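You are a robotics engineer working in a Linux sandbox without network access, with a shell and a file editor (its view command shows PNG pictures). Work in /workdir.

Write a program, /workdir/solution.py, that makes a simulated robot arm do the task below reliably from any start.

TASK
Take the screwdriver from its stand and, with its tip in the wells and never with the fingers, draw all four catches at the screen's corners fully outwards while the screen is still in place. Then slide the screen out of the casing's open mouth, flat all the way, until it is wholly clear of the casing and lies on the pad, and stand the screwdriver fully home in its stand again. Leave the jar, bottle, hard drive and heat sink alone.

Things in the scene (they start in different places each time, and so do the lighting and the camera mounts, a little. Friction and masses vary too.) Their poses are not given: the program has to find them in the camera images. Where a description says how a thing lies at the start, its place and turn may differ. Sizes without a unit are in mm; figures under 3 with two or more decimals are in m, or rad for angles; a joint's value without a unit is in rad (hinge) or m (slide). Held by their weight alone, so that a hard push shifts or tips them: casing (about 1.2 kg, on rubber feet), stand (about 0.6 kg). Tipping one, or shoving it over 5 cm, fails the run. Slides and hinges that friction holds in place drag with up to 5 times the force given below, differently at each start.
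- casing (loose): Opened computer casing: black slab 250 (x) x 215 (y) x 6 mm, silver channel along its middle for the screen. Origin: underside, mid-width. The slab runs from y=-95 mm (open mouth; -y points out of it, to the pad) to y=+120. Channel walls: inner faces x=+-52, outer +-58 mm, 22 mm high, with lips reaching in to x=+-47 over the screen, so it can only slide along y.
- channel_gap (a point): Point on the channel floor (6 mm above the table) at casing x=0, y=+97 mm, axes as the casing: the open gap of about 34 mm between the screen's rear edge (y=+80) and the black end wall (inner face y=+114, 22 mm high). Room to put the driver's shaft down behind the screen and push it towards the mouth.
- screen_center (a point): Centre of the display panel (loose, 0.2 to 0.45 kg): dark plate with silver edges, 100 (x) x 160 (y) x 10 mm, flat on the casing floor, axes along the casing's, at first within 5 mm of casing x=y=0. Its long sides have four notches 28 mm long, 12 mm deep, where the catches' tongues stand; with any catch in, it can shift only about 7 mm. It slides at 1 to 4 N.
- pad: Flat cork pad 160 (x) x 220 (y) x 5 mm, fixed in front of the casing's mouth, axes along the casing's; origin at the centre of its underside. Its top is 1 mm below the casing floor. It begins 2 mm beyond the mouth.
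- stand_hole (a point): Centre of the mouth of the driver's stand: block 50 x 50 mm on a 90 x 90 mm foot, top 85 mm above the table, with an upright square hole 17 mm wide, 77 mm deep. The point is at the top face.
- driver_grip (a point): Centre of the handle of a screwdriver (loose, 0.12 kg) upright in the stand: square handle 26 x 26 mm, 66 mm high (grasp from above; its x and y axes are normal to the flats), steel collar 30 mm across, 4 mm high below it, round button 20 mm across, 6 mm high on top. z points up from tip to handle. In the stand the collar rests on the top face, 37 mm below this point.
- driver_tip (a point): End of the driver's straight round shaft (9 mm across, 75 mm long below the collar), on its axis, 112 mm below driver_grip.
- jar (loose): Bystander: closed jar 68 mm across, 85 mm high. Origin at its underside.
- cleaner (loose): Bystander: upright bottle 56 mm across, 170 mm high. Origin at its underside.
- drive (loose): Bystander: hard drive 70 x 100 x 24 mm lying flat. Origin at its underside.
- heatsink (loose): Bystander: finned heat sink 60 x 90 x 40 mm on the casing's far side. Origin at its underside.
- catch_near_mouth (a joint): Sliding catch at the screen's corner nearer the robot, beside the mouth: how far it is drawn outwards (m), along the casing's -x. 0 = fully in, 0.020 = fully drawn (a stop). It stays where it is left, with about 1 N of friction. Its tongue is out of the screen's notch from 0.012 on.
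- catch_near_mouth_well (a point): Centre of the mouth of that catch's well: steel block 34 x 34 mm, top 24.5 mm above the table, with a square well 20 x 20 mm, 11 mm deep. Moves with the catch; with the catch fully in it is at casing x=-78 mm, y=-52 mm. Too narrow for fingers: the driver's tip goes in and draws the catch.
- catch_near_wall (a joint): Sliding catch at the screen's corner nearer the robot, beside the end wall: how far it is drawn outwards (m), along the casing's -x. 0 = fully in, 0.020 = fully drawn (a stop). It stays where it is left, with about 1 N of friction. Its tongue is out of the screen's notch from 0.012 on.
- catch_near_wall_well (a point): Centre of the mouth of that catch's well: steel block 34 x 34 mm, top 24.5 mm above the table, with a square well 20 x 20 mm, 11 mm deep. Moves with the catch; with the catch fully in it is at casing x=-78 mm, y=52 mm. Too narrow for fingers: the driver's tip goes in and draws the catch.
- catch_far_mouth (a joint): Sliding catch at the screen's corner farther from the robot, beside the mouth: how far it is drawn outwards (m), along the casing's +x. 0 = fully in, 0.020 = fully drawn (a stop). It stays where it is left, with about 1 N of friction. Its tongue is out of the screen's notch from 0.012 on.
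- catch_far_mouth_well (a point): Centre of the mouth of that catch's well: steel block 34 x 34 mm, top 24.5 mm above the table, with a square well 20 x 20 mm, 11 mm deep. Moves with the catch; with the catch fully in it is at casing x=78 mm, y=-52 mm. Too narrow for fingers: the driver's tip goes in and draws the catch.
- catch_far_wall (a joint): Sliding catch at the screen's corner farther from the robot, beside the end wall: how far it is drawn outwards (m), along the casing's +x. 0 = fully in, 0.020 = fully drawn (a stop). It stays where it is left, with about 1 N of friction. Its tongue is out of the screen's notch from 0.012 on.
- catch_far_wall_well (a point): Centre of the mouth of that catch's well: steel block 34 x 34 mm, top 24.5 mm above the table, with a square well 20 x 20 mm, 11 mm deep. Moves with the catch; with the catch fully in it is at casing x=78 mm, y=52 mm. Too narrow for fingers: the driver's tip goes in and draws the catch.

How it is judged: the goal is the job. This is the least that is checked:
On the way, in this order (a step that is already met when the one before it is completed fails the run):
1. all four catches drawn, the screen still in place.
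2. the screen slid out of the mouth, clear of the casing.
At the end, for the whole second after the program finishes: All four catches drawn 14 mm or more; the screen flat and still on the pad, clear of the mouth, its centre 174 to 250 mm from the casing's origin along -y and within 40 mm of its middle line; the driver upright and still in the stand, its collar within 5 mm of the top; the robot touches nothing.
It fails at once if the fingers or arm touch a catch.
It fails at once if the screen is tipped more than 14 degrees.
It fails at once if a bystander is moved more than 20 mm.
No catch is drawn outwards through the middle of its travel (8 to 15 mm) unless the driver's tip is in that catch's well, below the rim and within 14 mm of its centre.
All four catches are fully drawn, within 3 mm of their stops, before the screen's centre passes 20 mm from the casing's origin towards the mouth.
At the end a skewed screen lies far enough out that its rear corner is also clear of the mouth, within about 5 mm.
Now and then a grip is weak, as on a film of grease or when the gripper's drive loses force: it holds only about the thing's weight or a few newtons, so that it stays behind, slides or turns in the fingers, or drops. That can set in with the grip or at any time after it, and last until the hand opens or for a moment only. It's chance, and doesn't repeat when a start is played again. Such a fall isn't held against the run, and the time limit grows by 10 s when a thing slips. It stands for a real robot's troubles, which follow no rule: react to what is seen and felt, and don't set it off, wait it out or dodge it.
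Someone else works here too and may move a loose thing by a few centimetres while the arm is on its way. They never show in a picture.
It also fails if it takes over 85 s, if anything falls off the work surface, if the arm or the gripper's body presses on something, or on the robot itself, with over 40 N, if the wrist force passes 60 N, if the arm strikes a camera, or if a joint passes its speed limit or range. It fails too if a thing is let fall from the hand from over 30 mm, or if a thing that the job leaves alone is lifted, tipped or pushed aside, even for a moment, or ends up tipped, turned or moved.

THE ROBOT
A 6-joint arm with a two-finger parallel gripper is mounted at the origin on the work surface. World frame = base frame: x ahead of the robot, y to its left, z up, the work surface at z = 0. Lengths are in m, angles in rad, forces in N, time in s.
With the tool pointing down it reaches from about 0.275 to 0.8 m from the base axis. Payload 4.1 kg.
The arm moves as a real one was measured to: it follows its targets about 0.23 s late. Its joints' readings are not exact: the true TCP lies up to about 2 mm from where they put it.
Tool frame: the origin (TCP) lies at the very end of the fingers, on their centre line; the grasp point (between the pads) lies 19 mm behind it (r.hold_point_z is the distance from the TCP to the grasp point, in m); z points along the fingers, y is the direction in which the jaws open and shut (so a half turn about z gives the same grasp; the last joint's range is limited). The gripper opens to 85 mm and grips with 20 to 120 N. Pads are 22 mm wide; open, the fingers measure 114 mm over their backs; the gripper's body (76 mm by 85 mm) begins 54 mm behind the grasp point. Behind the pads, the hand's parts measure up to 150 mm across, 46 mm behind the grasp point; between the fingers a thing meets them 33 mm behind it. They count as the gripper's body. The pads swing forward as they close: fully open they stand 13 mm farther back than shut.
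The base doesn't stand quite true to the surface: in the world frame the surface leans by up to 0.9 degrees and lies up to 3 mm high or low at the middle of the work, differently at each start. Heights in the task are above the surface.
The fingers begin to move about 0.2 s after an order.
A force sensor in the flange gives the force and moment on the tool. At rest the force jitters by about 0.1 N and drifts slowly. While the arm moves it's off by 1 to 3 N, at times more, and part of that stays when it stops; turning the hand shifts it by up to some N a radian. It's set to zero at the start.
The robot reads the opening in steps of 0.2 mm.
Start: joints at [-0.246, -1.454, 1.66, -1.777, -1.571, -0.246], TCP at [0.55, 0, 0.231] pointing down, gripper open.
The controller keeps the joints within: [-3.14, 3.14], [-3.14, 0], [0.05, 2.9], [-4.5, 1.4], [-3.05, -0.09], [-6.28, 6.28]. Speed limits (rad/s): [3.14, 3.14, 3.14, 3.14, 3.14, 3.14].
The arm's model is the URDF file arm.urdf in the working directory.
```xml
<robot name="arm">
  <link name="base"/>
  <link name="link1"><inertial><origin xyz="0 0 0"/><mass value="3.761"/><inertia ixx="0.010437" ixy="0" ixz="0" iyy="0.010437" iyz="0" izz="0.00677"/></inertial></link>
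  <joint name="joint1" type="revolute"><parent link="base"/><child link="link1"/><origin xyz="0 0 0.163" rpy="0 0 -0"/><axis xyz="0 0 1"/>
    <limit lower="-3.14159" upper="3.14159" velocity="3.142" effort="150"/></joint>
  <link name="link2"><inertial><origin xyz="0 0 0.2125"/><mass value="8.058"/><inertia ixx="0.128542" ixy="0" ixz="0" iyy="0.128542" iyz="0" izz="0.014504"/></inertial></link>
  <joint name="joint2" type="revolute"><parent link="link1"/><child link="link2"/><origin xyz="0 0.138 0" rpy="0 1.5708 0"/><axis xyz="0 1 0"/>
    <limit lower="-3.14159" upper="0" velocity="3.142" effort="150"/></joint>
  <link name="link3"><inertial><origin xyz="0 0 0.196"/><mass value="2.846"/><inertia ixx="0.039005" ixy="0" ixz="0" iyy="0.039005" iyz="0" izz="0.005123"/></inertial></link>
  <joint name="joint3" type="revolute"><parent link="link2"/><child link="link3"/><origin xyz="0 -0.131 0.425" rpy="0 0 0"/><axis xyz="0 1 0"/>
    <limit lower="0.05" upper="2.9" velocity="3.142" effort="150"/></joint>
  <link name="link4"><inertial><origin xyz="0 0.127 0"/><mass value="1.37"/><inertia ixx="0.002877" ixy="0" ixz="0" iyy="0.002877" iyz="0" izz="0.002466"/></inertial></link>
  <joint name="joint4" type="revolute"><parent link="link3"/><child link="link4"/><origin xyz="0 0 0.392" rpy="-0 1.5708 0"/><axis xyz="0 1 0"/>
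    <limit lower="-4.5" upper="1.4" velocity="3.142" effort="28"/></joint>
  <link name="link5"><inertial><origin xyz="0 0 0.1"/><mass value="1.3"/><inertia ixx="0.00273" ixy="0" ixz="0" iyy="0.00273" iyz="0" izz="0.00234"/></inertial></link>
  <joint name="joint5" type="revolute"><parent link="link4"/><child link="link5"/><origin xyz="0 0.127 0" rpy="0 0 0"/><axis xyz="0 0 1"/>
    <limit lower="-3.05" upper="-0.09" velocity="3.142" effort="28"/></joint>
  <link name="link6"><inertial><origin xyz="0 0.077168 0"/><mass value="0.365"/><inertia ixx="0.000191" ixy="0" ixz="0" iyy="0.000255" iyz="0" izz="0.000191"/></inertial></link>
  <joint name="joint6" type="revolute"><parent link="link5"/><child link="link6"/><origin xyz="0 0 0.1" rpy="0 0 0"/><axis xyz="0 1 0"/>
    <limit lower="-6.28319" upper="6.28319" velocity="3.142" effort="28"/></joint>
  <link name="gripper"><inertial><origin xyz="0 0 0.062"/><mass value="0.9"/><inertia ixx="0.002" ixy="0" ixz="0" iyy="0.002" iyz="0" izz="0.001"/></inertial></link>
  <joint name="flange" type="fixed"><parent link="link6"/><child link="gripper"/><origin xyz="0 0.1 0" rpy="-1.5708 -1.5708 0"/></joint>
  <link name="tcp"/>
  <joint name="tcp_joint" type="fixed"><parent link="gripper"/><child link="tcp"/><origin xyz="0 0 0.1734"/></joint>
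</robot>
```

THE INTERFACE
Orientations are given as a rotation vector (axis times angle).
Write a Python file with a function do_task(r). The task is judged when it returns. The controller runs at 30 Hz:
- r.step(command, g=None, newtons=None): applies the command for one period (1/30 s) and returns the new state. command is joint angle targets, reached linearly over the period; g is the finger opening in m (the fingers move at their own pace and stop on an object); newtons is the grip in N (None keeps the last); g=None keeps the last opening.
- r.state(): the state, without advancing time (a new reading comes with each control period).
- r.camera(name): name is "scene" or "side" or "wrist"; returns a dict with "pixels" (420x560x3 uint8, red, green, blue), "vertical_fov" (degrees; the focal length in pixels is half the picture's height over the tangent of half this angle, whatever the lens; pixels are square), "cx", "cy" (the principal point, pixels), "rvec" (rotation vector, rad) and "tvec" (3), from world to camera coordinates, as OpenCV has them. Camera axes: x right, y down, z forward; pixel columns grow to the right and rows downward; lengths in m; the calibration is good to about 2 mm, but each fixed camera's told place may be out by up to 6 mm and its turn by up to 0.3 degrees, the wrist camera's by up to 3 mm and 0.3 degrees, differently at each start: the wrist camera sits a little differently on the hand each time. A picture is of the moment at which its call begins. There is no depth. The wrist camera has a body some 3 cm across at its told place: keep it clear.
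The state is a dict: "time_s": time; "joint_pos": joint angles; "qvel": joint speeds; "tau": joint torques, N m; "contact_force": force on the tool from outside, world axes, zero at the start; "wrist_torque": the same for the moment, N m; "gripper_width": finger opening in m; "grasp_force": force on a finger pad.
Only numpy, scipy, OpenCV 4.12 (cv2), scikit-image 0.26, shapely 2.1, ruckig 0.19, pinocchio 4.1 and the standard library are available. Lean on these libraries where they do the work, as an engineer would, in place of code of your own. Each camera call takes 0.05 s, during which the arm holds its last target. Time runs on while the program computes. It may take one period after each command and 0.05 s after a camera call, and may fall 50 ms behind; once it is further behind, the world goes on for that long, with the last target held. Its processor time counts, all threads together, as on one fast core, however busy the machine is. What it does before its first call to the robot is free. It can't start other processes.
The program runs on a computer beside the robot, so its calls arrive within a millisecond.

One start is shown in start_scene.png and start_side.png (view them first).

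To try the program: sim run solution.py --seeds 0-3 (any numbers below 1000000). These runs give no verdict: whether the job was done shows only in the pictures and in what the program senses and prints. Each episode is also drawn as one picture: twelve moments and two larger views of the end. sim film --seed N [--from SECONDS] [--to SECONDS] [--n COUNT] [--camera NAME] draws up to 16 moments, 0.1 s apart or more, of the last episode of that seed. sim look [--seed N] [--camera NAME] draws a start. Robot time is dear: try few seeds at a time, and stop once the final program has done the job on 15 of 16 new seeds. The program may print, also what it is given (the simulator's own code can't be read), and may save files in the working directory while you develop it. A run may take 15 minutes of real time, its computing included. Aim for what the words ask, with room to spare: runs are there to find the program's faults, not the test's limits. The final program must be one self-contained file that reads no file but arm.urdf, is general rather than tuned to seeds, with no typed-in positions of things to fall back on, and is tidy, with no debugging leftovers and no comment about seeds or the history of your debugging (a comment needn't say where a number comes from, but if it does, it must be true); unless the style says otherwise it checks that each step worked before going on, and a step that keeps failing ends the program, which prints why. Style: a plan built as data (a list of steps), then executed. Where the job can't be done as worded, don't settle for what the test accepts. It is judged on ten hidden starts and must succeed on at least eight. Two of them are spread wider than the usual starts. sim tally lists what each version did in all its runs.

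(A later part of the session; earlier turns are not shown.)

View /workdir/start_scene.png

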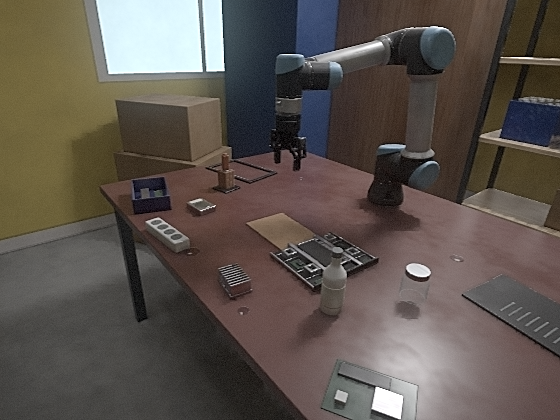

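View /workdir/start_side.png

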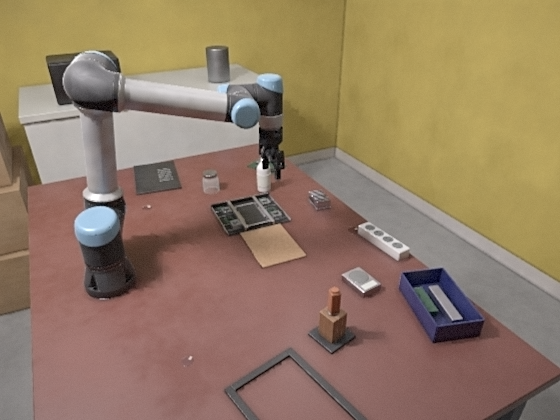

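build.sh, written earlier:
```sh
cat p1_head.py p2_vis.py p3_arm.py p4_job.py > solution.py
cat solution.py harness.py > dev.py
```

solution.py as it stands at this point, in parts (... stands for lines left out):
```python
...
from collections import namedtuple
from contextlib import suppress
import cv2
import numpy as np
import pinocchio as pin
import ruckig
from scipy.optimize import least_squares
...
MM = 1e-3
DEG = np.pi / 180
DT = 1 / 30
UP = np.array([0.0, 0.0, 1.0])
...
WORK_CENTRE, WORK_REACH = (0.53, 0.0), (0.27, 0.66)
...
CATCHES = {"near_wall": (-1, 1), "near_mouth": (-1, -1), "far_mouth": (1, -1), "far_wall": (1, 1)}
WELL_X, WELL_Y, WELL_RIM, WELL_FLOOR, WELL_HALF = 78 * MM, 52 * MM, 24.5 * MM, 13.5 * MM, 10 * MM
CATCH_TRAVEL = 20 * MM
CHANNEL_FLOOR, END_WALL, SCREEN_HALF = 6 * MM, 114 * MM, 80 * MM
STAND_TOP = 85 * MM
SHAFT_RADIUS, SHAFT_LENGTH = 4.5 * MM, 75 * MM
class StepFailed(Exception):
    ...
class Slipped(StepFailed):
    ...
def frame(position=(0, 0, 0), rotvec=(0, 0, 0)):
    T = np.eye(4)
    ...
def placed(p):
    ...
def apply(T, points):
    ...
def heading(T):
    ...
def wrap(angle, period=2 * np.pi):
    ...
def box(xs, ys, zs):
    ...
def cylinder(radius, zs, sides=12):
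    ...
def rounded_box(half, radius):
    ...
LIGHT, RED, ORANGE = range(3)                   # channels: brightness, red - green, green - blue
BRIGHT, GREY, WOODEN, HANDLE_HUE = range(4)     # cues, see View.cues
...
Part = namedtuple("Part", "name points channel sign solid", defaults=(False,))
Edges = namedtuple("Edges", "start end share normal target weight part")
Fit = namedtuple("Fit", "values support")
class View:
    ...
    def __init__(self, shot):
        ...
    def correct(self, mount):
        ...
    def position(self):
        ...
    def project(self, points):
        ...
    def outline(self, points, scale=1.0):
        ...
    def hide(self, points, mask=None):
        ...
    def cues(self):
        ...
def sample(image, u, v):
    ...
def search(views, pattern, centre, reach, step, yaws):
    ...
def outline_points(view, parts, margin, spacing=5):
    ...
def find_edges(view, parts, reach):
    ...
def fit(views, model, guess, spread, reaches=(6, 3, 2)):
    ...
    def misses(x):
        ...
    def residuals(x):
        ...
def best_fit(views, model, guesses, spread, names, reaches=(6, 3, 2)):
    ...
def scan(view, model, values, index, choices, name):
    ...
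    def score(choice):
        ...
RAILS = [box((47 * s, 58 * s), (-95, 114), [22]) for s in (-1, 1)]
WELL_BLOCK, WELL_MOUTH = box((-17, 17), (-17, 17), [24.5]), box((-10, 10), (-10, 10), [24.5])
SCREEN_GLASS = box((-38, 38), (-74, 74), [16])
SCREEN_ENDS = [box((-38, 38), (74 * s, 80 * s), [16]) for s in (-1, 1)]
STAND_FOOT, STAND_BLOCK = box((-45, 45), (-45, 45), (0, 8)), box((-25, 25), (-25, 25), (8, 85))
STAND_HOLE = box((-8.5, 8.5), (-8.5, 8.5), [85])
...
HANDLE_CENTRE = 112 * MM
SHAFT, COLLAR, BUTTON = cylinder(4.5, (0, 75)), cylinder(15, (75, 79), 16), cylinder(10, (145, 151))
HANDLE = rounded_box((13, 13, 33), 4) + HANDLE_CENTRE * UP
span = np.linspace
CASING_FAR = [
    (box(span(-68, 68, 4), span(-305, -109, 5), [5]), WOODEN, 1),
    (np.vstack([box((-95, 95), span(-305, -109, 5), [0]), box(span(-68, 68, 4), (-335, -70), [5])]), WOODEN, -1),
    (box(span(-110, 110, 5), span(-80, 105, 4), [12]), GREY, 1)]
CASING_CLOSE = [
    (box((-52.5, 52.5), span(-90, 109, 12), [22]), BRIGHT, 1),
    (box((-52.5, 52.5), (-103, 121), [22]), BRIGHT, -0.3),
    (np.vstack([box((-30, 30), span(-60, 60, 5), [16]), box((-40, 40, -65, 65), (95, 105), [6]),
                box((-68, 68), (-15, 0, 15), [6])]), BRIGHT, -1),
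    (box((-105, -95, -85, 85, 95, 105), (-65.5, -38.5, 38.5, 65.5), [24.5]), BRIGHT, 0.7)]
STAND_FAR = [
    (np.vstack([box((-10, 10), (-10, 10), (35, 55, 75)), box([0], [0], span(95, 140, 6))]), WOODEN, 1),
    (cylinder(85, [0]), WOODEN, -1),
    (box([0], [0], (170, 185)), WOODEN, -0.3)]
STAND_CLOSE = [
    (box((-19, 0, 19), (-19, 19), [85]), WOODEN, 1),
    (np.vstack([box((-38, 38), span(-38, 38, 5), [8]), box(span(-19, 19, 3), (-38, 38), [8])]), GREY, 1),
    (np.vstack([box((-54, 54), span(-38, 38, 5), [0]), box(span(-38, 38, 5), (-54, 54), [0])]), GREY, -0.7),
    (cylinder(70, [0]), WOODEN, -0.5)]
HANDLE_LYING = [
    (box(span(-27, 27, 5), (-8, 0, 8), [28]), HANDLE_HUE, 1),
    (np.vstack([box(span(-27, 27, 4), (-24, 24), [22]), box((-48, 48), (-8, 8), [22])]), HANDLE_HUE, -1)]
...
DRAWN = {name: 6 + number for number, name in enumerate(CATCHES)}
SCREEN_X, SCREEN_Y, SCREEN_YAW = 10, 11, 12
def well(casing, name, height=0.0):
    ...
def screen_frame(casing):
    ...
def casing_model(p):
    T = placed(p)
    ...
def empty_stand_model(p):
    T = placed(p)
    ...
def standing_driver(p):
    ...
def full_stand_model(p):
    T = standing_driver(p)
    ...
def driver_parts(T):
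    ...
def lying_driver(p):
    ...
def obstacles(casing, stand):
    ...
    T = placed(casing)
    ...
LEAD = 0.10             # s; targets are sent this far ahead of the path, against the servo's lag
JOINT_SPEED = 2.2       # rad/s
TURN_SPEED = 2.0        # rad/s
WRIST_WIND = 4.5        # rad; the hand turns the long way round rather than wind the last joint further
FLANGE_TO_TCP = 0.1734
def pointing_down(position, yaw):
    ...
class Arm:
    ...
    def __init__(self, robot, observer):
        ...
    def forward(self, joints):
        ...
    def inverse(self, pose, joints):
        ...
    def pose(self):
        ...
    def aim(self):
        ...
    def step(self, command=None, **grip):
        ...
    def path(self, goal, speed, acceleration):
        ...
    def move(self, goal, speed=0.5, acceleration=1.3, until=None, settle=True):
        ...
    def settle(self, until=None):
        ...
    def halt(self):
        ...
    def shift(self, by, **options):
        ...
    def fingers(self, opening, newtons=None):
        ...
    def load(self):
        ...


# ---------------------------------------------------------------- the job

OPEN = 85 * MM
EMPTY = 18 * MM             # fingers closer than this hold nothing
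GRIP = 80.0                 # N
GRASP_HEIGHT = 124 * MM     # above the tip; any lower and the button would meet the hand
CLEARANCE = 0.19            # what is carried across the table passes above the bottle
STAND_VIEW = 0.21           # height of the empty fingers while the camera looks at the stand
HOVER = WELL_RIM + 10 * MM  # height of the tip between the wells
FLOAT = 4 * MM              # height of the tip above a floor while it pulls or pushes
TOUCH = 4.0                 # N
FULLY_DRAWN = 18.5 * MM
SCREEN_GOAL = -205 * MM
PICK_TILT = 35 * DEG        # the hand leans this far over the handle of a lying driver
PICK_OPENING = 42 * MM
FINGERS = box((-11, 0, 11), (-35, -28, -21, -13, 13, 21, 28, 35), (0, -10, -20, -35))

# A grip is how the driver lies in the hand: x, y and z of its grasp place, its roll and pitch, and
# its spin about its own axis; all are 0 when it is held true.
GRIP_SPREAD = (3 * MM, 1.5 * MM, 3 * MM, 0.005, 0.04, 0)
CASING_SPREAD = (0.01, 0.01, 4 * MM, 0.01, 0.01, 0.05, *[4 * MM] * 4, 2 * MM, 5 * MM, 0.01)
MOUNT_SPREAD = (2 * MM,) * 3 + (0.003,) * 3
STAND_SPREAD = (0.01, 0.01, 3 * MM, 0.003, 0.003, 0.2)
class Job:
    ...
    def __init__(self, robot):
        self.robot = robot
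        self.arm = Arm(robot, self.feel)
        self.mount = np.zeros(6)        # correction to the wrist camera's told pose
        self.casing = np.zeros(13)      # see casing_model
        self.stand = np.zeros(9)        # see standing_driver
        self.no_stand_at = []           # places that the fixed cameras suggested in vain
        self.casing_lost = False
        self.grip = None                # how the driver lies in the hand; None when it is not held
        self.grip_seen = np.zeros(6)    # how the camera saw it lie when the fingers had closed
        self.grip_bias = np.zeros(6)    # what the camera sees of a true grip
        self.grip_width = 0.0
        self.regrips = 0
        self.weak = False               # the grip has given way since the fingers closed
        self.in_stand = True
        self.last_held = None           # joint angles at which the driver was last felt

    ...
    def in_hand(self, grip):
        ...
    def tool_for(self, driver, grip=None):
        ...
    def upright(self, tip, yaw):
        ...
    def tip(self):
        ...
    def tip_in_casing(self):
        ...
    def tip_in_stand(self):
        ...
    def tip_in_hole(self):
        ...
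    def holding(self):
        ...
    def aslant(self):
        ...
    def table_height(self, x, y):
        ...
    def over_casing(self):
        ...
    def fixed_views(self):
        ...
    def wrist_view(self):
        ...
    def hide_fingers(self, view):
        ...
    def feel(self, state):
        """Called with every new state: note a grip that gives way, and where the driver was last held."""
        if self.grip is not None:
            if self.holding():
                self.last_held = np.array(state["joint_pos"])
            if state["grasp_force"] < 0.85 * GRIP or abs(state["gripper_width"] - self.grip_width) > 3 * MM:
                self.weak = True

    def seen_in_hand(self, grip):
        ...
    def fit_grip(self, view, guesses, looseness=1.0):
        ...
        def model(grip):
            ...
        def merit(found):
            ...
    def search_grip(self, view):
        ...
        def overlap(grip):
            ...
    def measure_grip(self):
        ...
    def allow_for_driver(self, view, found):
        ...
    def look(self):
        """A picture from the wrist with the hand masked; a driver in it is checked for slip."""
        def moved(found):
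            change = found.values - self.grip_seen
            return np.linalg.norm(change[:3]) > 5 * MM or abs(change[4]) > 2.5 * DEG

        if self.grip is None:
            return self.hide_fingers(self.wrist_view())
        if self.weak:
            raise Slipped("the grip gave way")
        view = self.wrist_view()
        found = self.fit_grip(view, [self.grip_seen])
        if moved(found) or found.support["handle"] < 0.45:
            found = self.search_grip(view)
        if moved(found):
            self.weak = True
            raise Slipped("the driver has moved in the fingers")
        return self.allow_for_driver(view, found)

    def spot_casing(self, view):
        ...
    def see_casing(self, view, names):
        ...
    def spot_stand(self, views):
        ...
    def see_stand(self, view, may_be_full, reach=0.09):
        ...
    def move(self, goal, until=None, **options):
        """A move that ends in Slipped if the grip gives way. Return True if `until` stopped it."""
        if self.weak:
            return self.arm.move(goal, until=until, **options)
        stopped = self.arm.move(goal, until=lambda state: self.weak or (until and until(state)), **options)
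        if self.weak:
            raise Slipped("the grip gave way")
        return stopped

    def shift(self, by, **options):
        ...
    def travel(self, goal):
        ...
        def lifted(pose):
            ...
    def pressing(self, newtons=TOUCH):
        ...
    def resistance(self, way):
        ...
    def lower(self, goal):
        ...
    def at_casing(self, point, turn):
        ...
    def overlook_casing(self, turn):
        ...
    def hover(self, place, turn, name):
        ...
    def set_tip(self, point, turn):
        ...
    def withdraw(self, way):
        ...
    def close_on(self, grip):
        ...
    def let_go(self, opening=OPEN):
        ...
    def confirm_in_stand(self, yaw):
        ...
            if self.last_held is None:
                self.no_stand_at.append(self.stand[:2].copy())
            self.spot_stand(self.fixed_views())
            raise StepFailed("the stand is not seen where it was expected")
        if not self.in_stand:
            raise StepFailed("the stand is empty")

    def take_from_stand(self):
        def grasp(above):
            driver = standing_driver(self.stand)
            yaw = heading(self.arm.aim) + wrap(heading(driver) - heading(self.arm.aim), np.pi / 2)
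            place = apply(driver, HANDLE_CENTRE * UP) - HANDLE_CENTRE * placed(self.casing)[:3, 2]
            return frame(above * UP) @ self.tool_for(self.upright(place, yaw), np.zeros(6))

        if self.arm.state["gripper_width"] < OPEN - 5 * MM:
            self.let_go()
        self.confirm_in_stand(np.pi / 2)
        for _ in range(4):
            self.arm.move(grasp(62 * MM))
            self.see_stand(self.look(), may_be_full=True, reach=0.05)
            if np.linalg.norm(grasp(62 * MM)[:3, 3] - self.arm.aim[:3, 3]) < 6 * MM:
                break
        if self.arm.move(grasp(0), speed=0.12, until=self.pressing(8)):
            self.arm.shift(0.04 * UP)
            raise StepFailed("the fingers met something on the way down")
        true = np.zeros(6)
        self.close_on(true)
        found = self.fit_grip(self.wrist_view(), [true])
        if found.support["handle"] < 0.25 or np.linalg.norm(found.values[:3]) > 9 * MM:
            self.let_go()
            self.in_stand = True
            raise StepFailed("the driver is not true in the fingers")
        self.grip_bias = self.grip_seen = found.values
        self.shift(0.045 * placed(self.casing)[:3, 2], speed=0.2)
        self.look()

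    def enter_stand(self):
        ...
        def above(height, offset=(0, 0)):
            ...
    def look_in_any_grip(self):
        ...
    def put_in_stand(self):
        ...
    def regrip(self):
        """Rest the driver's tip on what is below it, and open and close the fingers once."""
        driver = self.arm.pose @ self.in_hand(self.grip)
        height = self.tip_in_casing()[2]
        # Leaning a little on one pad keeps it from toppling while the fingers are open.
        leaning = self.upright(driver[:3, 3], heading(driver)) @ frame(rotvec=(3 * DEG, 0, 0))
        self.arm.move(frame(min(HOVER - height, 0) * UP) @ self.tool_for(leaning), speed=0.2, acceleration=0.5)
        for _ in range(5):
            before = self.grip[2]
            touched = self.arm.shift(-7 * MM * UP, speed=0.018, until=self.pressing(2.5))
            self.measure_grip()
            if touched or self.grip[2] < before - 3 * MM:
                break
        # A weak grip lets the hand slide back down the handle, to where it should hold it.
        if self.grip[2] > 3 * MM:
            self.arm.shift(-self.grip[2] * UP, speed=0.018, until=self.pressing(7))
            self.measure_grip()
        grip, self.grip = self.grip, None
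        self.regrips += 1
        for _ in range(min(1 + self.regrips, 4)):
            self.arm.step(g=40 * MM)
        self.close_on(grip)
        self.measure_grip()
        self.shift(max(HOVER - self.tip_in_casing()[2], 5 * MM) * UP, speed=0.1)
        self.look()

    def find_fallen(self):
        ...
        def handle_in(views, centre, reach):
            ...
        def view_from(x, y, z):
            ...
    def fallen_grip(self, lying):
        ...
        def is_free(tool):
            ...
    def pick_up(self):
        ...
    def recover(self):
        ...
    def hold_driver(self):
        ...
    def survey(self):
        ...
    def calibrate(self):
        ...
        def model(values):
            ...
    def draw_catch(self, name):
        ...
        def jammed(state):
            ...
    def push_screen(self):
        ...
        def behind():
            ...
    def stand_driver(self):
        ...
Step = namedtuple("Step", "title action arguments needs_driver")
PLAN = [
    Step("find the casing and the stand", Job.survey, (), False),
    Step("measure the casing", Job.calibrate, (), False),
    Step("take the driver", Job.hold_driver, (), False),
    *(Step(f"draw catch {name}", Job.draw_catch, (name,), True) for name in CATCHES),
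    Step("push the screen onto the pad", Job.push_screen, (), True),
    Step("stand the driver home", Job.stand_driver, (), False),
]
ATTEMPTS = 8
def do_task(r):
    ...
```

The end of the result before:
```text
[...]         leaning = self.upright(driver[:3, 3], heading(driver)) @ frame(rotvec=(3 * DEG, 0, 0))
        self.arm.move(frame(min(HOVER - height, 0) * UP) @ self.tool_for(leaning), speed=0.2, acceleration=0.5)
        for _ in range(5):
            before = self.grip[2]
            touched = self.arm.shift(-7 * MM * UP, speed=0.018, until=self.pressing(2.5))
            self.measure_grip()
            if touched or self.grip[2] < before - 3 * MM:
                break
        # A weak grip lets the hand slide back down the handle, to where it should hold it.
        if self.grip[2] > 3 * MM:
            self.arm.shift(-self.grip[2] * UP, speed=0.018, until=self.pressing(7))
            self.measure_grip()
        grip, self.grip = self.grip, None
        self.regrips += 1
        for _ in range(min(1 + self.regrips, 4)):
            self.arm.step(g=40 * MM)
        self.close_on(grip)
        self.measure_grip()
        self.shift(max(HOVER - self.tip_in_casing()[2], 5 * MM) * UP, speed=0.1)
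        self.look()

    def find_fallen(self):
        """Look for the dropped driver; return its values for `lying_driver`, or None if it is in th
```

```bash
cd /workdir; python - <<'E'
s=open('p4_job.py').read()
def rep(a,b):
    global s
    assert s.count(a)==1,(s.count(a),a)
    s=s.replace(a,b)
rep("# above the tip; any lower and the button would meet the hand","# above the tip; high enough to keep the button clear of the hand")
rep('''            self.weak = True
            raise Slipped("the driver met nothing firm")''','''            self.weak = True
            self.shift(6 * MM * UP, speed=0.05)
            raise Slipped("the driver met nothing firm")''')
rep("        self.grip_width = 0.0\n        self.regrips = 0\n","        self.grip_width = 0.0           # the opening at which the fingers stopped\n        self.regrips = 0\n")
rep("        self.regrips += 1\n","        # The first opening is the briefest; later ones are wider, in case it did not free the pads.\n        self.regrips += 1\n")
rep("FINGERS = box","# Points that the fingers pass through as they close from PICK_OPENING, in the tool's frame.\nFINGERS = box")
rep('''    def take_from_stand(self):
''','''    def take_from_stand(self):
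        """Look again just above the driver, in case the stand has been moved, then grip it and draw it half out."""
''')
rep('''        """A move that ends in Slipped if the grip gives way. Return True if `until` stopped it."""''','''        """A move that ends in Slipped if a firm grip gives way. Return True if `until` stopped it."""''')
open('p4_job.py','w').write(s)
E
sh build.sh; rm -f inject.py; awk 'length>120{print FILENAME": "FNR}' solution.py; wc -l solution.py; python -m pyflakes solution.py 2>/dev/null; sed -n '/def find_fallen/,$p' solution.py; sim run solution.py --seeds 100-103
```

```text
1200 solution.py
    def find_fallen(self):
        """Look for the dropped driver; return its values for `lying_driver`, or None if it is in the stand."""
        def handle_in(views, centre, reach):
            for view in views:
                view.hide(apply(placed(self.stand), STAND_BLOCK))
            return search(views, HANDLE_LYING, centre, reach, 7 * MM, np.arange(0, 180, 15) * DEG)[0]

        def view_from(x, y, z):
            radius = np.hypot(x, y)
            x, y = np.array([x, y]) * np.clip(radius, 0.33, 0.75) / radius
            self.travel(pointing_down((x, y, z), np.arctan2(y, x)))
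            return self.look()

        place = self.arm.forward(self.last_held)[:2, 3]
        if np.linalg.norm(place - self.stand[:2]) < 0.06:
            with suppress(StepFailed):
                self.confirm_in_stand(heading(self.arm.aim))
                return None
        score, x, y, yaw = handle_in([view_from(*place, 0.36)], place, (0.25, 0.25))
        if score < 0.5:
            score, x, y, yaw = handle_in(self.fixed_views(), WORK_CENTRE, (0.35, 0.7))
            score, x, y, yaw = handle_in([view_from(x, y, 0.36)], (x, y), (0.25, 0.25))
        if score < 0.35:
            raise StepFailed("the fallen driver is nowhere to be seen")
        across = 0.05 * np.array([-y, x]) / np.hypot(x, y)
        views = [view_from(*((x, y) + s * across), 0.195) for s in (-1, 1)]
        _, x, y, yaw = handle_in(views, (x, y), (0.03, 0.03))
        guesses = [(x, y, self.table_height(x, y) + height * MM, yaw + turn, 0, roll * DEG)
                   for height in (14, 32) for turn in (0, np.pi) for roll in (0, 30, 60)]
        for _ in range(2):
            found = best_fit(views, lambda p: driver_parts(lying_driver(p)), guesses,
                             (0.01, 0.01, 0.01, 0.2, 0.15, 0.3), ("handle", "button", "collar", "shaft"), (9, 4, 2))
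            guesses = [found.values + np.array([0, 0, 0, turn, slope, 0]) * DEG
                       for turn, slope in ((0, 0), (-4, 0), (4, 0), (0, -10), (0, 10))]
        if found.support["handle"] < 0.3:
            raise StepFailed("the fallen driver cannot be made out")
        return found.values

    def fallen_grip(self, lying):
        """The best grip on a lying driver that keeps the fingers off everything else, and the tool's pose for it."""
        table = np.linalg.inv(placed(self.casing))
        boxes = [(np.linalg.inv(where), *size) for where, *size in obstacles(self.casing, self.stand)]

        def is_free(tool):
            for where, half_x, half_y, top in [(table, np.inf, np.inf, 3 * MM), *boxes]:
                x, y, z = apply(where @ tool, FINGERS).T
                if np.any((np.abs(x) < half_x) & (np.abs(y) < half_y) & (z < top)):
                    return False
            return True

        pitch, roll = np.pi / 2 - PICK_TILT, wrap(lying[5], np.pi / 2)
        choices = [(shallow * MM, along * MM, spin) for shallow in range(4, 25, 2)
                   for along in range(-26, 11, 6) for spin in (0, roll / 2, roll)]
        for shallow, along, spin in sorted(choices, key=lambda c: c[0] + 0.15 * abs(c[1] + 8 * MM) + 0.02 * abs(c[2])):
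            grip = np.r_[apply(frame(rotvec=(0, pitch, 0)), (-shallow, 0, along)), 0, pitch, spin]
            tool = self.tool_for(lying_driver(np.r_[lying[:5], roll - spin + np.pi]), grip)
            if is_free(tool):
                return grip, tool
        raise StepFailed("the fallen driver lies where the fingers would touch the casing or the stand")

    def pick_up(self):
        """Find the dropped driver, pick it up aslant and stand it in the stand."""
        self.grip, self.weak = None, False
        self.arm.shift(max(CLEARANCE - self.arm.aim[2, 3], 0) * UP, speed=0.3, settle=False)
        self.arm.step(g=OPEN)
        lying = self.find_fallen()
        if lying is None:
            return
        grip, goal = self.fallen_grip(lying)
        self.arm.step(g=PICK_OPENING)
        self.arm.move(frame((CLEARANCE - goal[2, 3]) * UP) @ goal, settle=False)
        self.arm.move(frame(25 * MM * UP) @ goal, speed=0.25)
        if self.arm.move(goal, speed=0.03, until=self.pressing(5)):
            self.arm.shift(2 * MM * UP)
        goal, self.grip_bias = self.arm.aim, np.r_[self.grip_bias[:3], 0, 0, 0]
        for _ in range(3):
            self.close_on(grip)
            with suppress(Slipped):
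                self.shift(0.06 * UP, speed=0.15, acceleration=0.6)
                break
            if not self.holding():
                raise Slipped("the driver stayed behind")
            self.arm.move(goal, speed=0.03, until=self.pressing())
            self.let_go(PICK_OPENING)
        else:
            raise Slipped("the grip gives way again and again")
        self.measure_grip()
        self.put_in_stand()

    def recover(self):
        """After a slip or a drop, get the driver firmly into the hand or else back into the stand."""
        if self.weak and self.holding():
            self.measure_grip()
            if self.over_casing() and not self.aslant():
                self.regrip()
            else:
                self.put_in_stand()
        elif not self.in_stand and not self.holding():
            self.pick_up()

    def hold_driver(self):
        """Have the driver firmly in the hand, and true enough to work with."""
        self.recover()
        if self.grip is not None and np.any(np.abs(self.grip[[0, 2, 4]]) > (8 * MM, 12 * MM, 15 * DEG)):
            self.put_in_stand()
        if self.in_stand:
            self.take_from_stand()

    # ------------------------------------------------------------ the plan's steps

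    def survey(self):
        """Find the casing and the stand roughly, in the fixed cameras."""
        views = self.fixed_views()
        score, *self.casing[[0, 1, 5]] = search(views, CASING_FAR, WORK_CENTRE, (0.22, 0.4), 16 * MM,
                                                np.arange(-80, 81, 8) * DEG)[0]
        if score < 0.7:
            raise StepFailed("no casing with its pad is seen")
        self.spot_stand(views)

    def calibrate(self):
        """See the casing twice, the hand turned between, which fixes its pose and the camera's mount."""
        views, self.mount = [], np.zeros(6)
        for height, turn in ((0.28, 0.0), (0.2, np.pi / 2)):
            self.arm.move(pointing_down((*self.casing[:2], height), self.casing[5] + turn))
            views.append(self.look())
            self.spot_casing(views[-1])

        def model(values):
            for view in views:
                view.correct(values[13:])
            return casing_model(values)

        guess = np.r_[self.casing[:6], [2 * MM] * 4, np.zeros(9)]
        found = fit(views, model, guess, CASING_SPREAD + MOUNT_SPREAD, (10, 5, 3, 2))
        if found.support["rails"] < 0.7 or np.mean([found.support[name] for name in CATCHES]) < 0.6:
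            raise StepFailed("the two views of the casing disagree")
        self.casing, self.mount = found.values[:13], found.values[13:]

    def draw_catch(self, name):
        """Put the tip in a catch's well and draw it to its stop, the jaws in line with the pull."""
        turn, index, side = np.pi / 2, DRAWN[name], CATCHES[name][0]
        self.hover(lambda: well(self.casing, name), turn, name)
        if self.casing[index] > FULLY_DRAWN:
            return
        self.set_tip(well(self.casing, name, WELL_FLOOR), turn)
        self.see_casing(self.look(), [name])
        off_centre = self.tip_in_casing() - well(self.casing, name)
        if np.abs(off_centre[:2]).max() > WELL_HALF - 2 * MM:
            raise StepFailed("the tip is not in the well")
        way = side * placed(self.casing)[:3, 0]
        resistance, drags = self.resistance(way), [0.0]
        length = CATCH_TRAVEL - self.casing[index] + WELL_HALF - SHAFT_RADIUS - side * off_centre[0]
        stop = frame(length * way) @ self.arm.aim

        def jammed(state):
            drags.append(resistance(state))
            return drags[-1] > 10

        try:
            # The casing slides easily, so the pull ends as soon as the force rises above the catch's drag.
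            if not self.move(frame(-3 * MM * way) @ stop, speed=0.03, until=jammed, settle=False):
                drag = np.median(drags[-5:])
                self.move(frame(3.5 * MM * way) @ stop, speed=0.01, until=lambda state: resistance(state) > drag + 2)
        finally:
            pulled = side * self.tip_in_casing()[0] - WELL_X - WELL_HALF + SHAFT_RADIUS
            self.casing[index] = np.clip(pulled, self.casing[index], CATCH_TRAVEL)
        self.withdraw(way)
        self.see_casing(self.look(), [name])
        if self.casing[index] < FULLY_DRAWN:
            raise StepFailed(f"the catch is drawn only {self.casing[index] / MM:.1f} mm")

    def push_screen(self):
        """Put the tip behind the screen and push it out onto the pad, the jaws in line with the push."""
        def behind():
            point = apply(screen_frame(self.casing), (0, SCREEN_HALF + SHAFT_RADIUS + 8 * MM, CHANNEL_FLOOR))
            return np.minimum(point, (1, END_WALL - SHAFT_RADIUS - 6 * MM, 1))

        if self.casing[SCREEN_Y] > SCREEN_GOAL + 15 * MM:
            self.hover(behind, 0.0, "screen")
            for name in CATCHES:
                if self.casing[DRAWN[name]] < FULLY_DRAWN - 1 * MM:
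                    self.draw_catch(name)
                    raise StepFailed(f"catch {name} had to be drawn again first")
            self.set_tip(behind(), 0.0)
            self.look()
            way = -placed(self.casing)[:3, 1]
            resistance = self.resistance(way)
            length = behind()[1] - (SCREEN_GOAL + SCREEN_HALF + SHAFT_RADIUS)
            try:
                self.shift(10 * MM * way, speed=0.03, until=lambda state: resistance(state) > 9, settle=False)
                self.shift((length - 10 * MM) * way, speed=0.09, acceleration=0.3,
                           until=lambda state: resistance(state) > 9)
            finally:
                pushed = self.tip_in_casing()[1] - SCREEN_HALF - SHAFT_RADIUS
                self.casing[SCREEN_Y] = min(self.casing[SCREEN_Y], pushed)
            self.withdraw(way)
        self.overlook_casing(0.0)
        x, y, yaw = self.casing[SCREEN_X:]
        if abs(y - SCREEN_GOAL) > 20 * MM or abs(x) > 25 * MM or abs(yaw) > 15 * DEG:
            raise StepFailed(f"the screen lies at x = {x / MM:.0f}, y = {y / MM:.0f} mm, turned {yaw / DEG:.0f} deg")

    def stand_driver(self):
        """Put the driver back and see that it stands home."""
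        self.recover()
        if not self.in_stand:
            self.put_in_stand()
        self.confirm_in_stand(heading(self.arm.aim))


# ---------------------------------------------------------------- the plan

Step = namedtuple("Step", "title action arguments needs_driver")

PLAN = [
    Step("find the casing and the stand", Job.survey, (), False),
    Step("measure the casing", Job.calibrate, (), False),
    Step("take the driver", Job.hold_driver, (), False),
    *(Step(f"draw catch {name}", Job.draw_catch, (name,), True) for name in CATCHES),
    Step("push the screen onto the pad", Job.push_screen, (), True),
    Step("stand the driver home", Job.stand_driver, (), False),
]
ATTEMPTS = 8


def do_task(r):
    job = Job(r)
    for step in PLAN:
        for _ in range(ATTEMPTS):
            try:
                if step.needs_driver:
                    job.hold_driver()
                step.action(job, *step.arguments)
                break
            except StepFailed as trouble:
                print(f"{job.arm.state['time_s']:.1f} s, {step.title}: {trouble}")
        else:
            print(f"Stopped: could not {step.title} in {ATTEMPTS} attempts.")
            return
    drawn = ", ".join(f"{job.casing[index] / MM:.1f}" for index in DRAWN.values())
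    print(f"Done: catches drawn {drawn} mm; screen at x = {job.casing[SCREEN_X] / MM:.0f}, "
          f"y = {job.casing[SCREEN_Y] / MM:.0f} mm; driver in its stand.")
seed 100: ran (52.06 s, 0.49 s of it while the program computed)
  peaks (forces smoothed over 0.04 s; joint_speed as a share of its limit): {'wrist_N': 21.71, 'joint_speed': 0.68}
  printed:
    Done: catches drawn 19.7, 19.6, 19.7, 19.5 mm; screen at x = -1, y = -204 mm; driver in its stand.
seed 101: ran (59.55 s, 0.78 s of it while the program computed)
  peaks (forces smoothed over 0.04 s; joint_speed as a share of its limit): {'wrist_N': 17.71, 'joint_speed': 0.66}
  printed:
    7.9 s, take the driver: the grip gave way
    Done: catches drawn 19.7, 19.7, 20.0, 19.8 mm; screen at x = -6, y = -204 mm; driver in its stand.
seed 102: ran (52.28 s, 0.38 s of it while the program computed)
  peaks (forces smoothed over 0.04 s; joint_speed as a share of its limit): {'wrist_N': 20.57, 'joint_speed': 0.66}
  printed:
    Done: catches drawn 19.8, 19.8, 20.1, 19.8 mm; screen at x = -4, y = -204 mm; driver in its stand.
seed 103: ran (51.06 s, 0.82 s of it while the program computed)
  peaks (forces smoothed over 0.04 s; joint_speed as a share of its limit): {'wrist_N': 20.24, 'joint_speed': 0.64}
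  printed:
    Done: catches drawn 20.0, 20.0, 19.6, 19.1 mm; screen at x = 0, y = -204 mm; driver in its stand.
seed 100 drawn, picture: /workdir/pics/film_46_100.png
seed 101 drawn, picture: /workdir/pics/film_46_101.png
seed 102 drawn, picture: /workdir/pics/film_46_102.png
seed 103 drawn, picture: /workdir/pics/film_46_103.png
4 run
```

```bash
cd /workdir; sim run solution.py --seeds 104-109 | grep -v drawn,; 
```

```text
seed 104: ran (57.14 s, 1.23 s of it while the program computed)
  peaks (forces smoothed over 0.04 s; joint_speed as a share of its limit): {'wrist_N': 21.42, 'joint_speed': 0.68}
  printed:
    13.2 s, draw catch near_wall: the grip gave way
    Done: catches drawn 19.7, 19.8, 20.2, 20.0 mm; screen at x = -0, y = -205 mm; driver in its stand.
seed 105: ran (62.93 s, 2.27 s of it while the program computed)
  peaks (forces smoothed over 0.04 s; joint_speed as a share of its limit): {'wrist_N': 23.45, 'joint_speed': 0.66}
  printed:
    34.9 s, push the screen onto the pad: the driver has moved in the fingers
    41.5 s, push the screen onto the pad: the grip gave way
    Done: catches drawn 19.4, 19.4, 20.3, 20.2 mm; screen at x = -2, y = -204 mm; driver in its stand.
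seed 106: ran (51.33 s, 0.6 s of it while the program computed)
  peaks (forces smoothed over 0.04 s; joint_speed as a share of its limit): {'wrist_N': 14.68, 'joint_speed': 0.66}
  printed:
    Done: catches drawn 19.8, 19.9, 20.3, 20.0 mm; screen at x = -1, y = -204 mm; driver in its stand.
seed 107: ran (51.79 s, 0.69 s of it while the program computed)
  peaks (forces smoothed over 0.04 s; joint_speed as a share of its limit): {'wrist_N': 15.99, 'joint_speed': 0.65}
  printed:
    Done: catches drawn 19.9, 20.0, 19.8, 20.0 mm; screen at x = 1, y = -204 mm; driver in its stand.
seed 108: ran (52.72 s, 0.38 s of it while the program computed)
  peaks (forces smoothed over 0.04 s; joint_speed as a share of its limit): {'wrist_N': 23.07, 'joint_speed': 0.65}
  printed:
    Done: catches drawn 19.5, 19.5, 20.0, 20.0 mm; screen at x = -2, y = -204 mm; driver in its stand.
seed 109: ran (53.28 s, 1.07 s of it while the program computed)
  peaks (forces smoothed over 0.04 s; joint_speed as a share of its limit): {'wrist_N': 20.49, 'joint_speed': 0.67}
  printed:
    Done: catches drawn 19.6, 19.6, 20.1, 19.8 mm; screen at x = -2, y = -205 mm; driver in its stand.
6 run
```

```bash
cd /workdir; sim film --seed 105 --from 32 --to 47 --n 16 --camera wrist; sim run solution.py --seeds 110-115 | grep -v drawn,; sim tally | tail -3; ls -t pics | head -20
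```

```text
picture: /workdir/pics/part_1_105.png
seed 110: ran (52.67 s, 0.43 s of it while the program computed)
  peaks (forces smoothed over 0.04 s; joint_speed as a share of its limit): {'wrist_N': 17.53, 'joint_speed': 0.67}
  printed:
    Done: catches drawn 19.5, 19.4, 20.1, 20.0 mm; screen at x = -4, y = -204 mm; driver in its stand.
seed 111: ran (65.46 s, 1.32 s of it while the program computed)
  peaks (forces smoothed over 0.04 s; joint_speed as a share of its limit): {'wrist_N': 19.57, 'joint_speed': 0.65}
  printed:
    7.6 s, take the driver: the grip gave way
    14.7 s, take the driver: the grip gave way
    Done: catches drawn 19.6, 19.8, 19.8, 19.7 mm; screen at x = -1, y = -204 mm; driver in its stand.
seed 112: ran (66.9 s, 2.77 s of it while the program computed)
  peaks (forces smoothed over 0.04 s; joint_speed as a share of its limit): {'wrist_N': 22.47, 'joint_speed': 0.68}
  printed:
    33.4 s, push the screen onto the pad: the driver has moved in the fingers
    43.5 s, push the screen onto the pad: the driver met nothing firm
    Done: catches drawn 19.2, 19.8, 20.0, 20.1 mm; screen at x = 5, y = -205 mm; driver in its stand.
seed 113: ran (51.15 s, 0.62 s of it while the program computed)
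  peaks (forces smoothed over 0.04 s; joint_speed as a share of its limit): {'wrist_N': 21.18, 'joint_speed': 0.64}
  printed:
    Done: catches drawn 20.2, 19.9, 19.7, 19.8 mm; screen at x = -0, y = -204 mm; driver in its stand.
seed 114: ran (59.01 s, 1.64 s of it while the program computed)
  peaks (forces smoothed over 0.04 s; joint_speed as a share of its limit): {'wrist_N': 25.3, 'joint_speed': 0.67}
  printed:
    10.5 s, draw catch near_wall: the driver has moved in the fingers
    Done: catches drawn 19.2, 19.5, 20.2, 20.2 mm; screen at x = -5, y = -203 mm; driver in its stand.
seed 115: ran (51.43 s, 0.59 s of it while the program computed)
  peaks (forces smoothed over 0.04 s; joint_speed as a share of its limit): {'wrist_N': 15.26, 'joint_speed': 0.65}
  printed:
    Done: catches drawn 19.9, 19.6, 20.1, 20.1 mm; screen at x = -2, y = -204 mm; driver in its stand.
6 run
version 9, dev.py: 3 runs, on seeds 3-5; peak wrist force 14 N, highest fall 144 mm, largest shift of a thing to be left alone 0 mm
version 10, dev.py: 2 runs, on seeds 6-7; peak wrist force 16 N, highest fall 126 mm, largest shift of a thing to be left alone 3 mm
version 11, solution.py as it stands: 16 runs, on seeds 100-115; peak wrist force 25 N, highest fall 0 mm, largest shift of a thing to be left alone 0 mm
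film_58_115.png
film_58_114.png
film_58_113.png
film_58_112.png
film_58_111.png
film_58_110.png
part_1_105.png
film_52_109.png
film_52_108.png
film_52_107.png
film_52_106.png
film_52_105.png
film_52_104.png
film_46_103.png
film_46_102.png
film_46_101.png
film_46_100.png
part_0_7.png
film_42_7.png
film_41_6.png
```

```bash
cd /workdir; python -c "
import cv2,numpy as np,glob
F=sorted(glob.glob('pics/film_*_1[01][0-9].png'),key=lambda f:f[-7:]);print(len(F))
I=[]
for f in F:
    im=cv2.imread(f)[675:].copy();cv2.putText(im,f[-7:-4],(10,60),0,1.2,(0,255,255),3);I.append(cv2.resize(im,None,fx=.55,fy=.55,interpolation=cv2.INTER_AREA))
I+=[I[0]*0]*2
cv2.imwrite('m0.png',np.vstack([np.hstack(I[i:i+3]) for i in range(0,18,3)]))"; sim film --seed 112 --from 31 --to 50 --n 16 --camera wrist
```

View /workdir/m0.png

View /workdir/pics/part_1_105.png

View /workdir/pics/part_2_112.png

```text
16
picture: /workdir/pics/part_2_112.png
```

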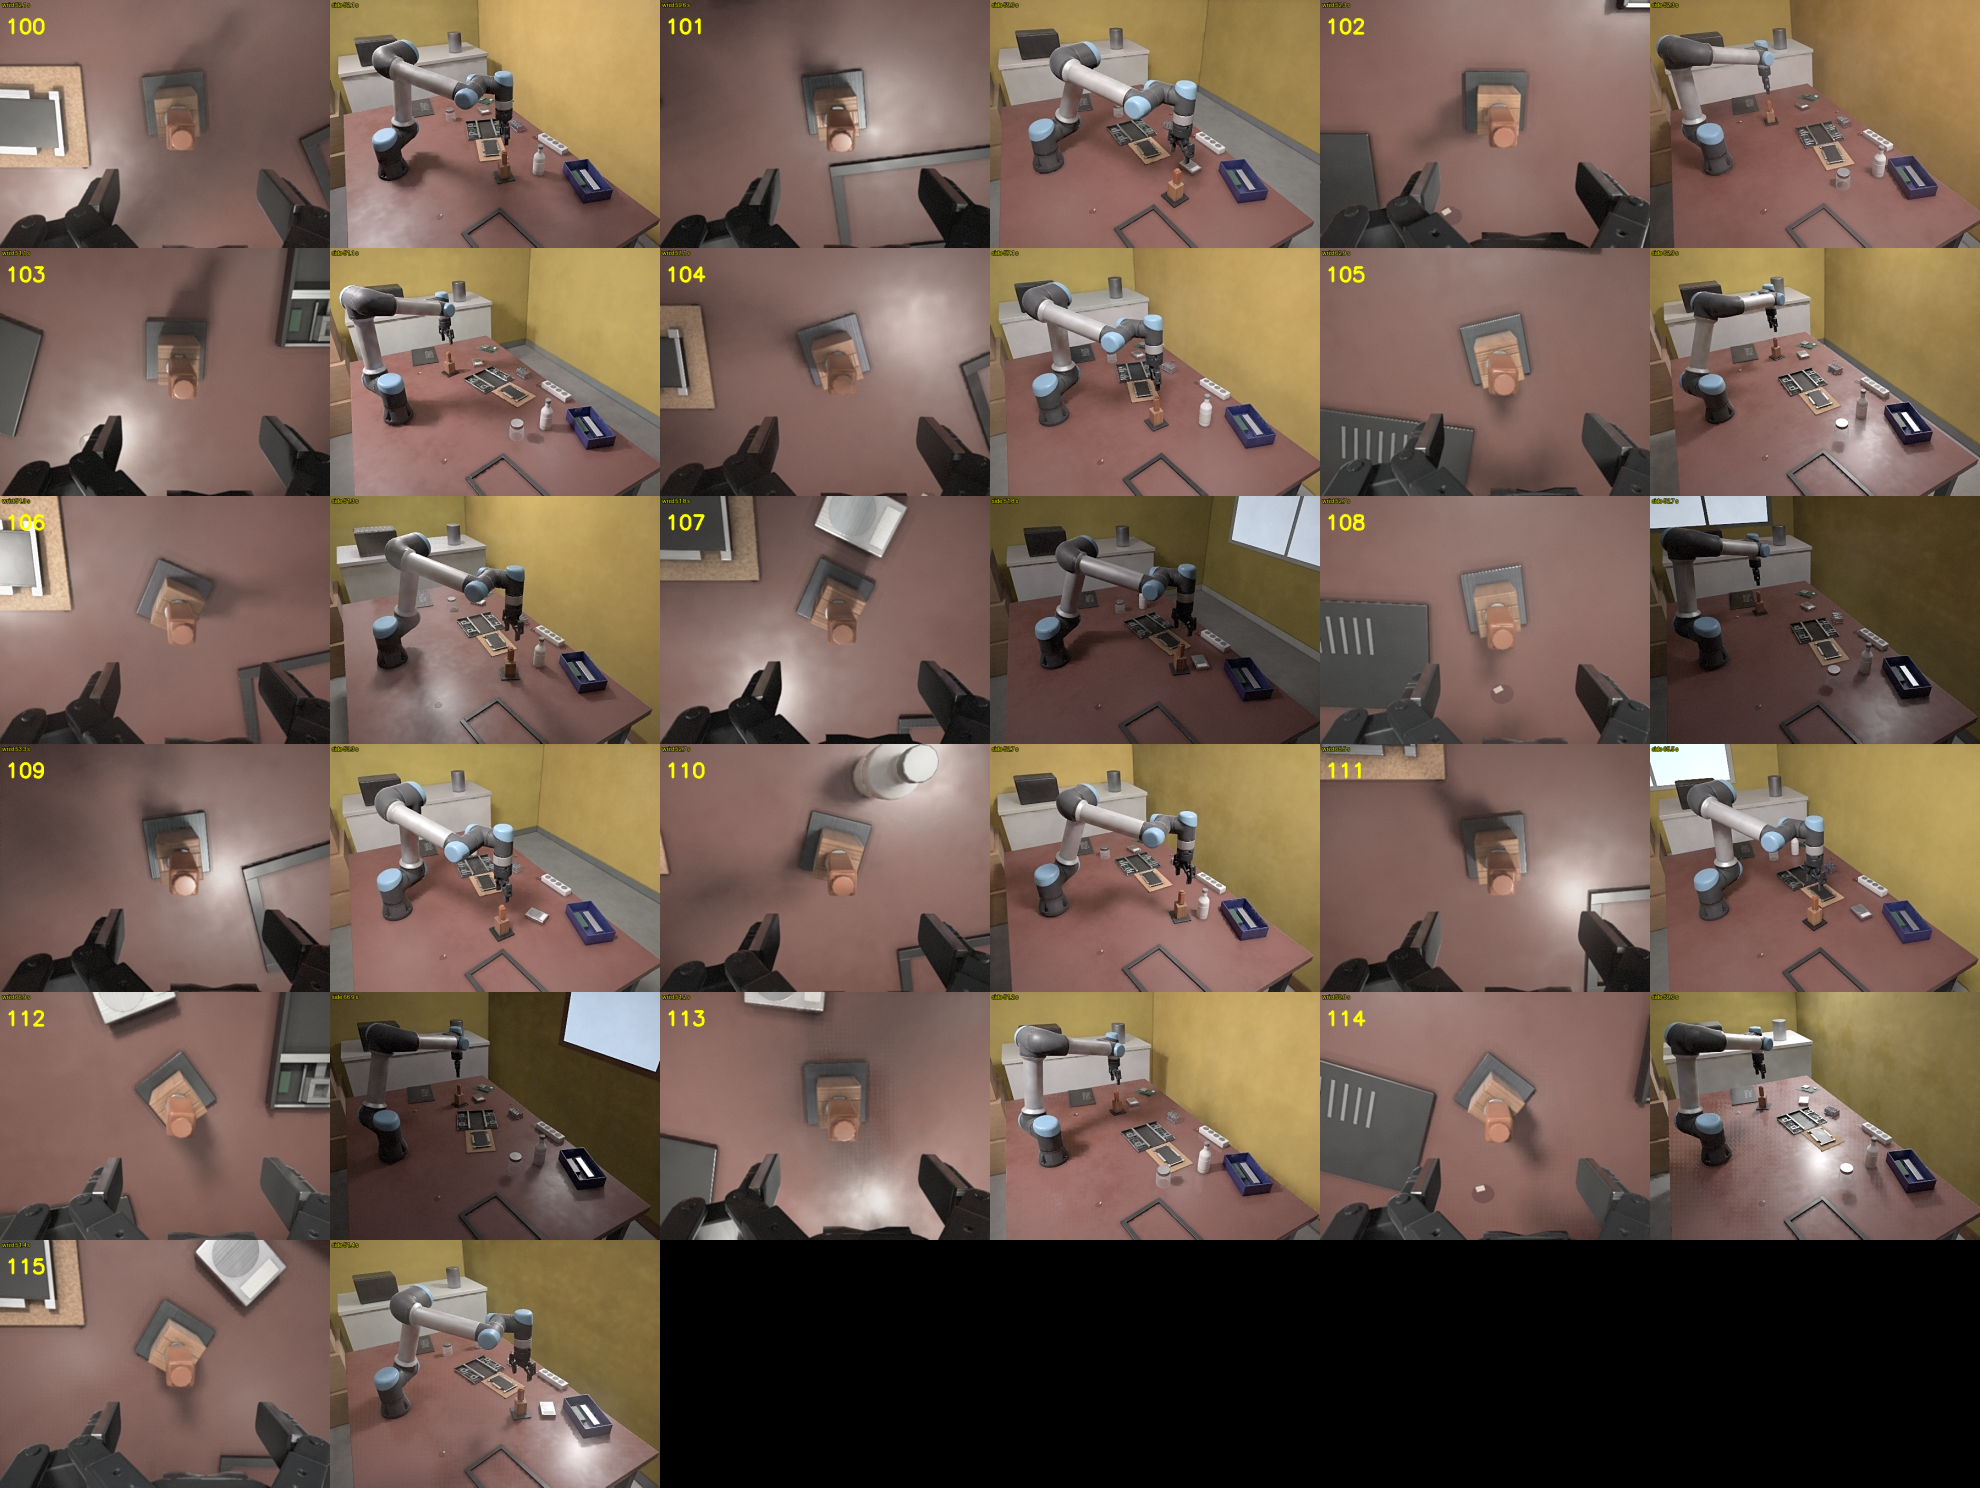

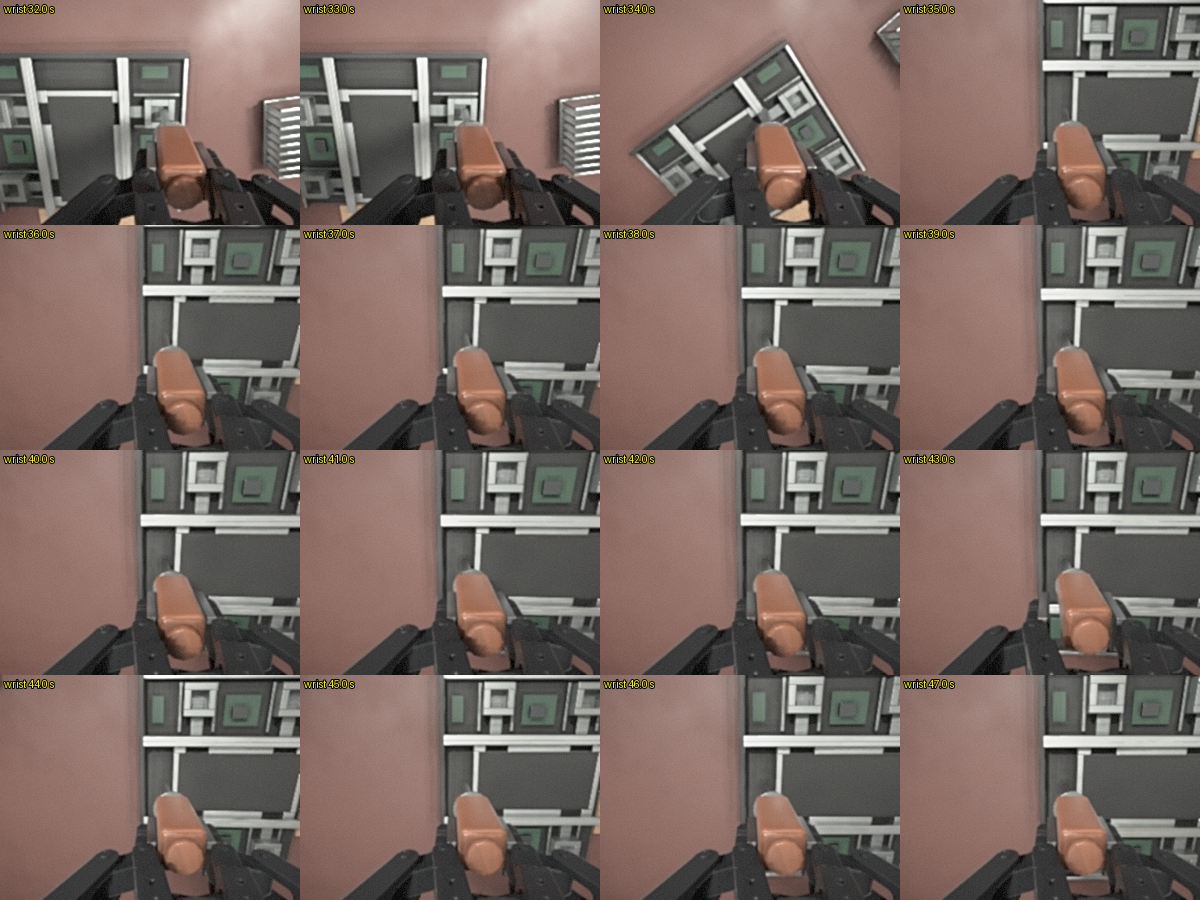

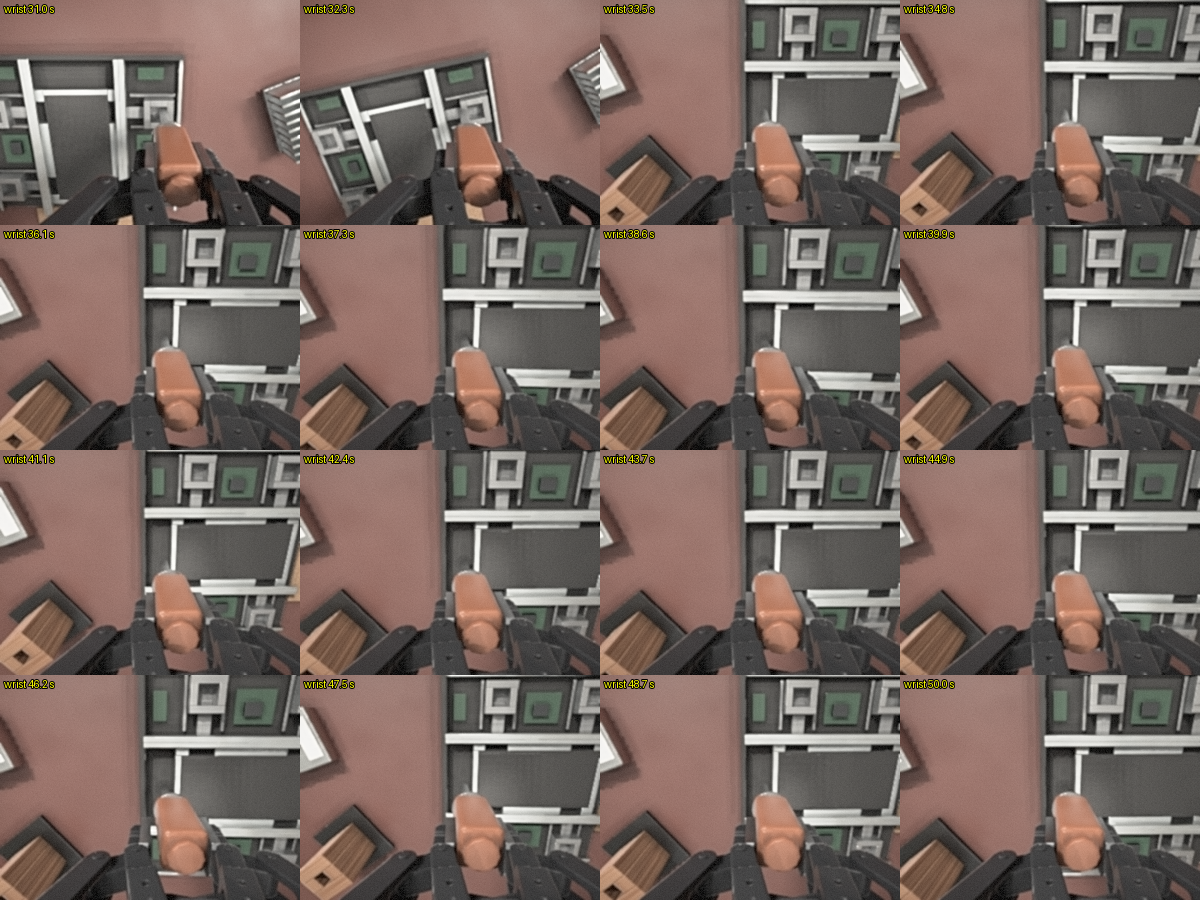

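```bash
cd /workdir; grep -niE "seed|debug|pickle|open\(|imwrite|todo" solution.py; grep -n "^import\|^from\|print(" solution.py; rm -rf data dev*.py probe*.py t[0-9].py tr.py show.py vis0.py harness.py inject_base.py p[1-4]_*.py build.sh m*.png l.txt __pycache__; ls; sim tally | tail -1
```

```text
7:from collections import namedtuple
8:from contextlib import suppress
10:import cv2
11:import numpy as np
12:import pinocchio as pin
13:import ruckig
14:from scipy.optimize import least_squares
1194:                print(f"{job.arm.state['time_s']:.1f} s, {step.title}: {trouble}")
1196:            print(f"Stopped: could not {step.title} in {ATTEMPTS} attempts.")
1199:    print(f"Done: catches drawn {drawn} mm; screen at x = {job.casing[SCREEN_X] / MM:.0f}, "
arm.urdf
pics
solution.py
start_scene.png
start_side.png
version 11, solution.py as it stands: 16 runs, on seeds 100-115; peak wrist force 25 N, highest fall 0 mm, largest shift of a thing to be left alone 0 mm
```

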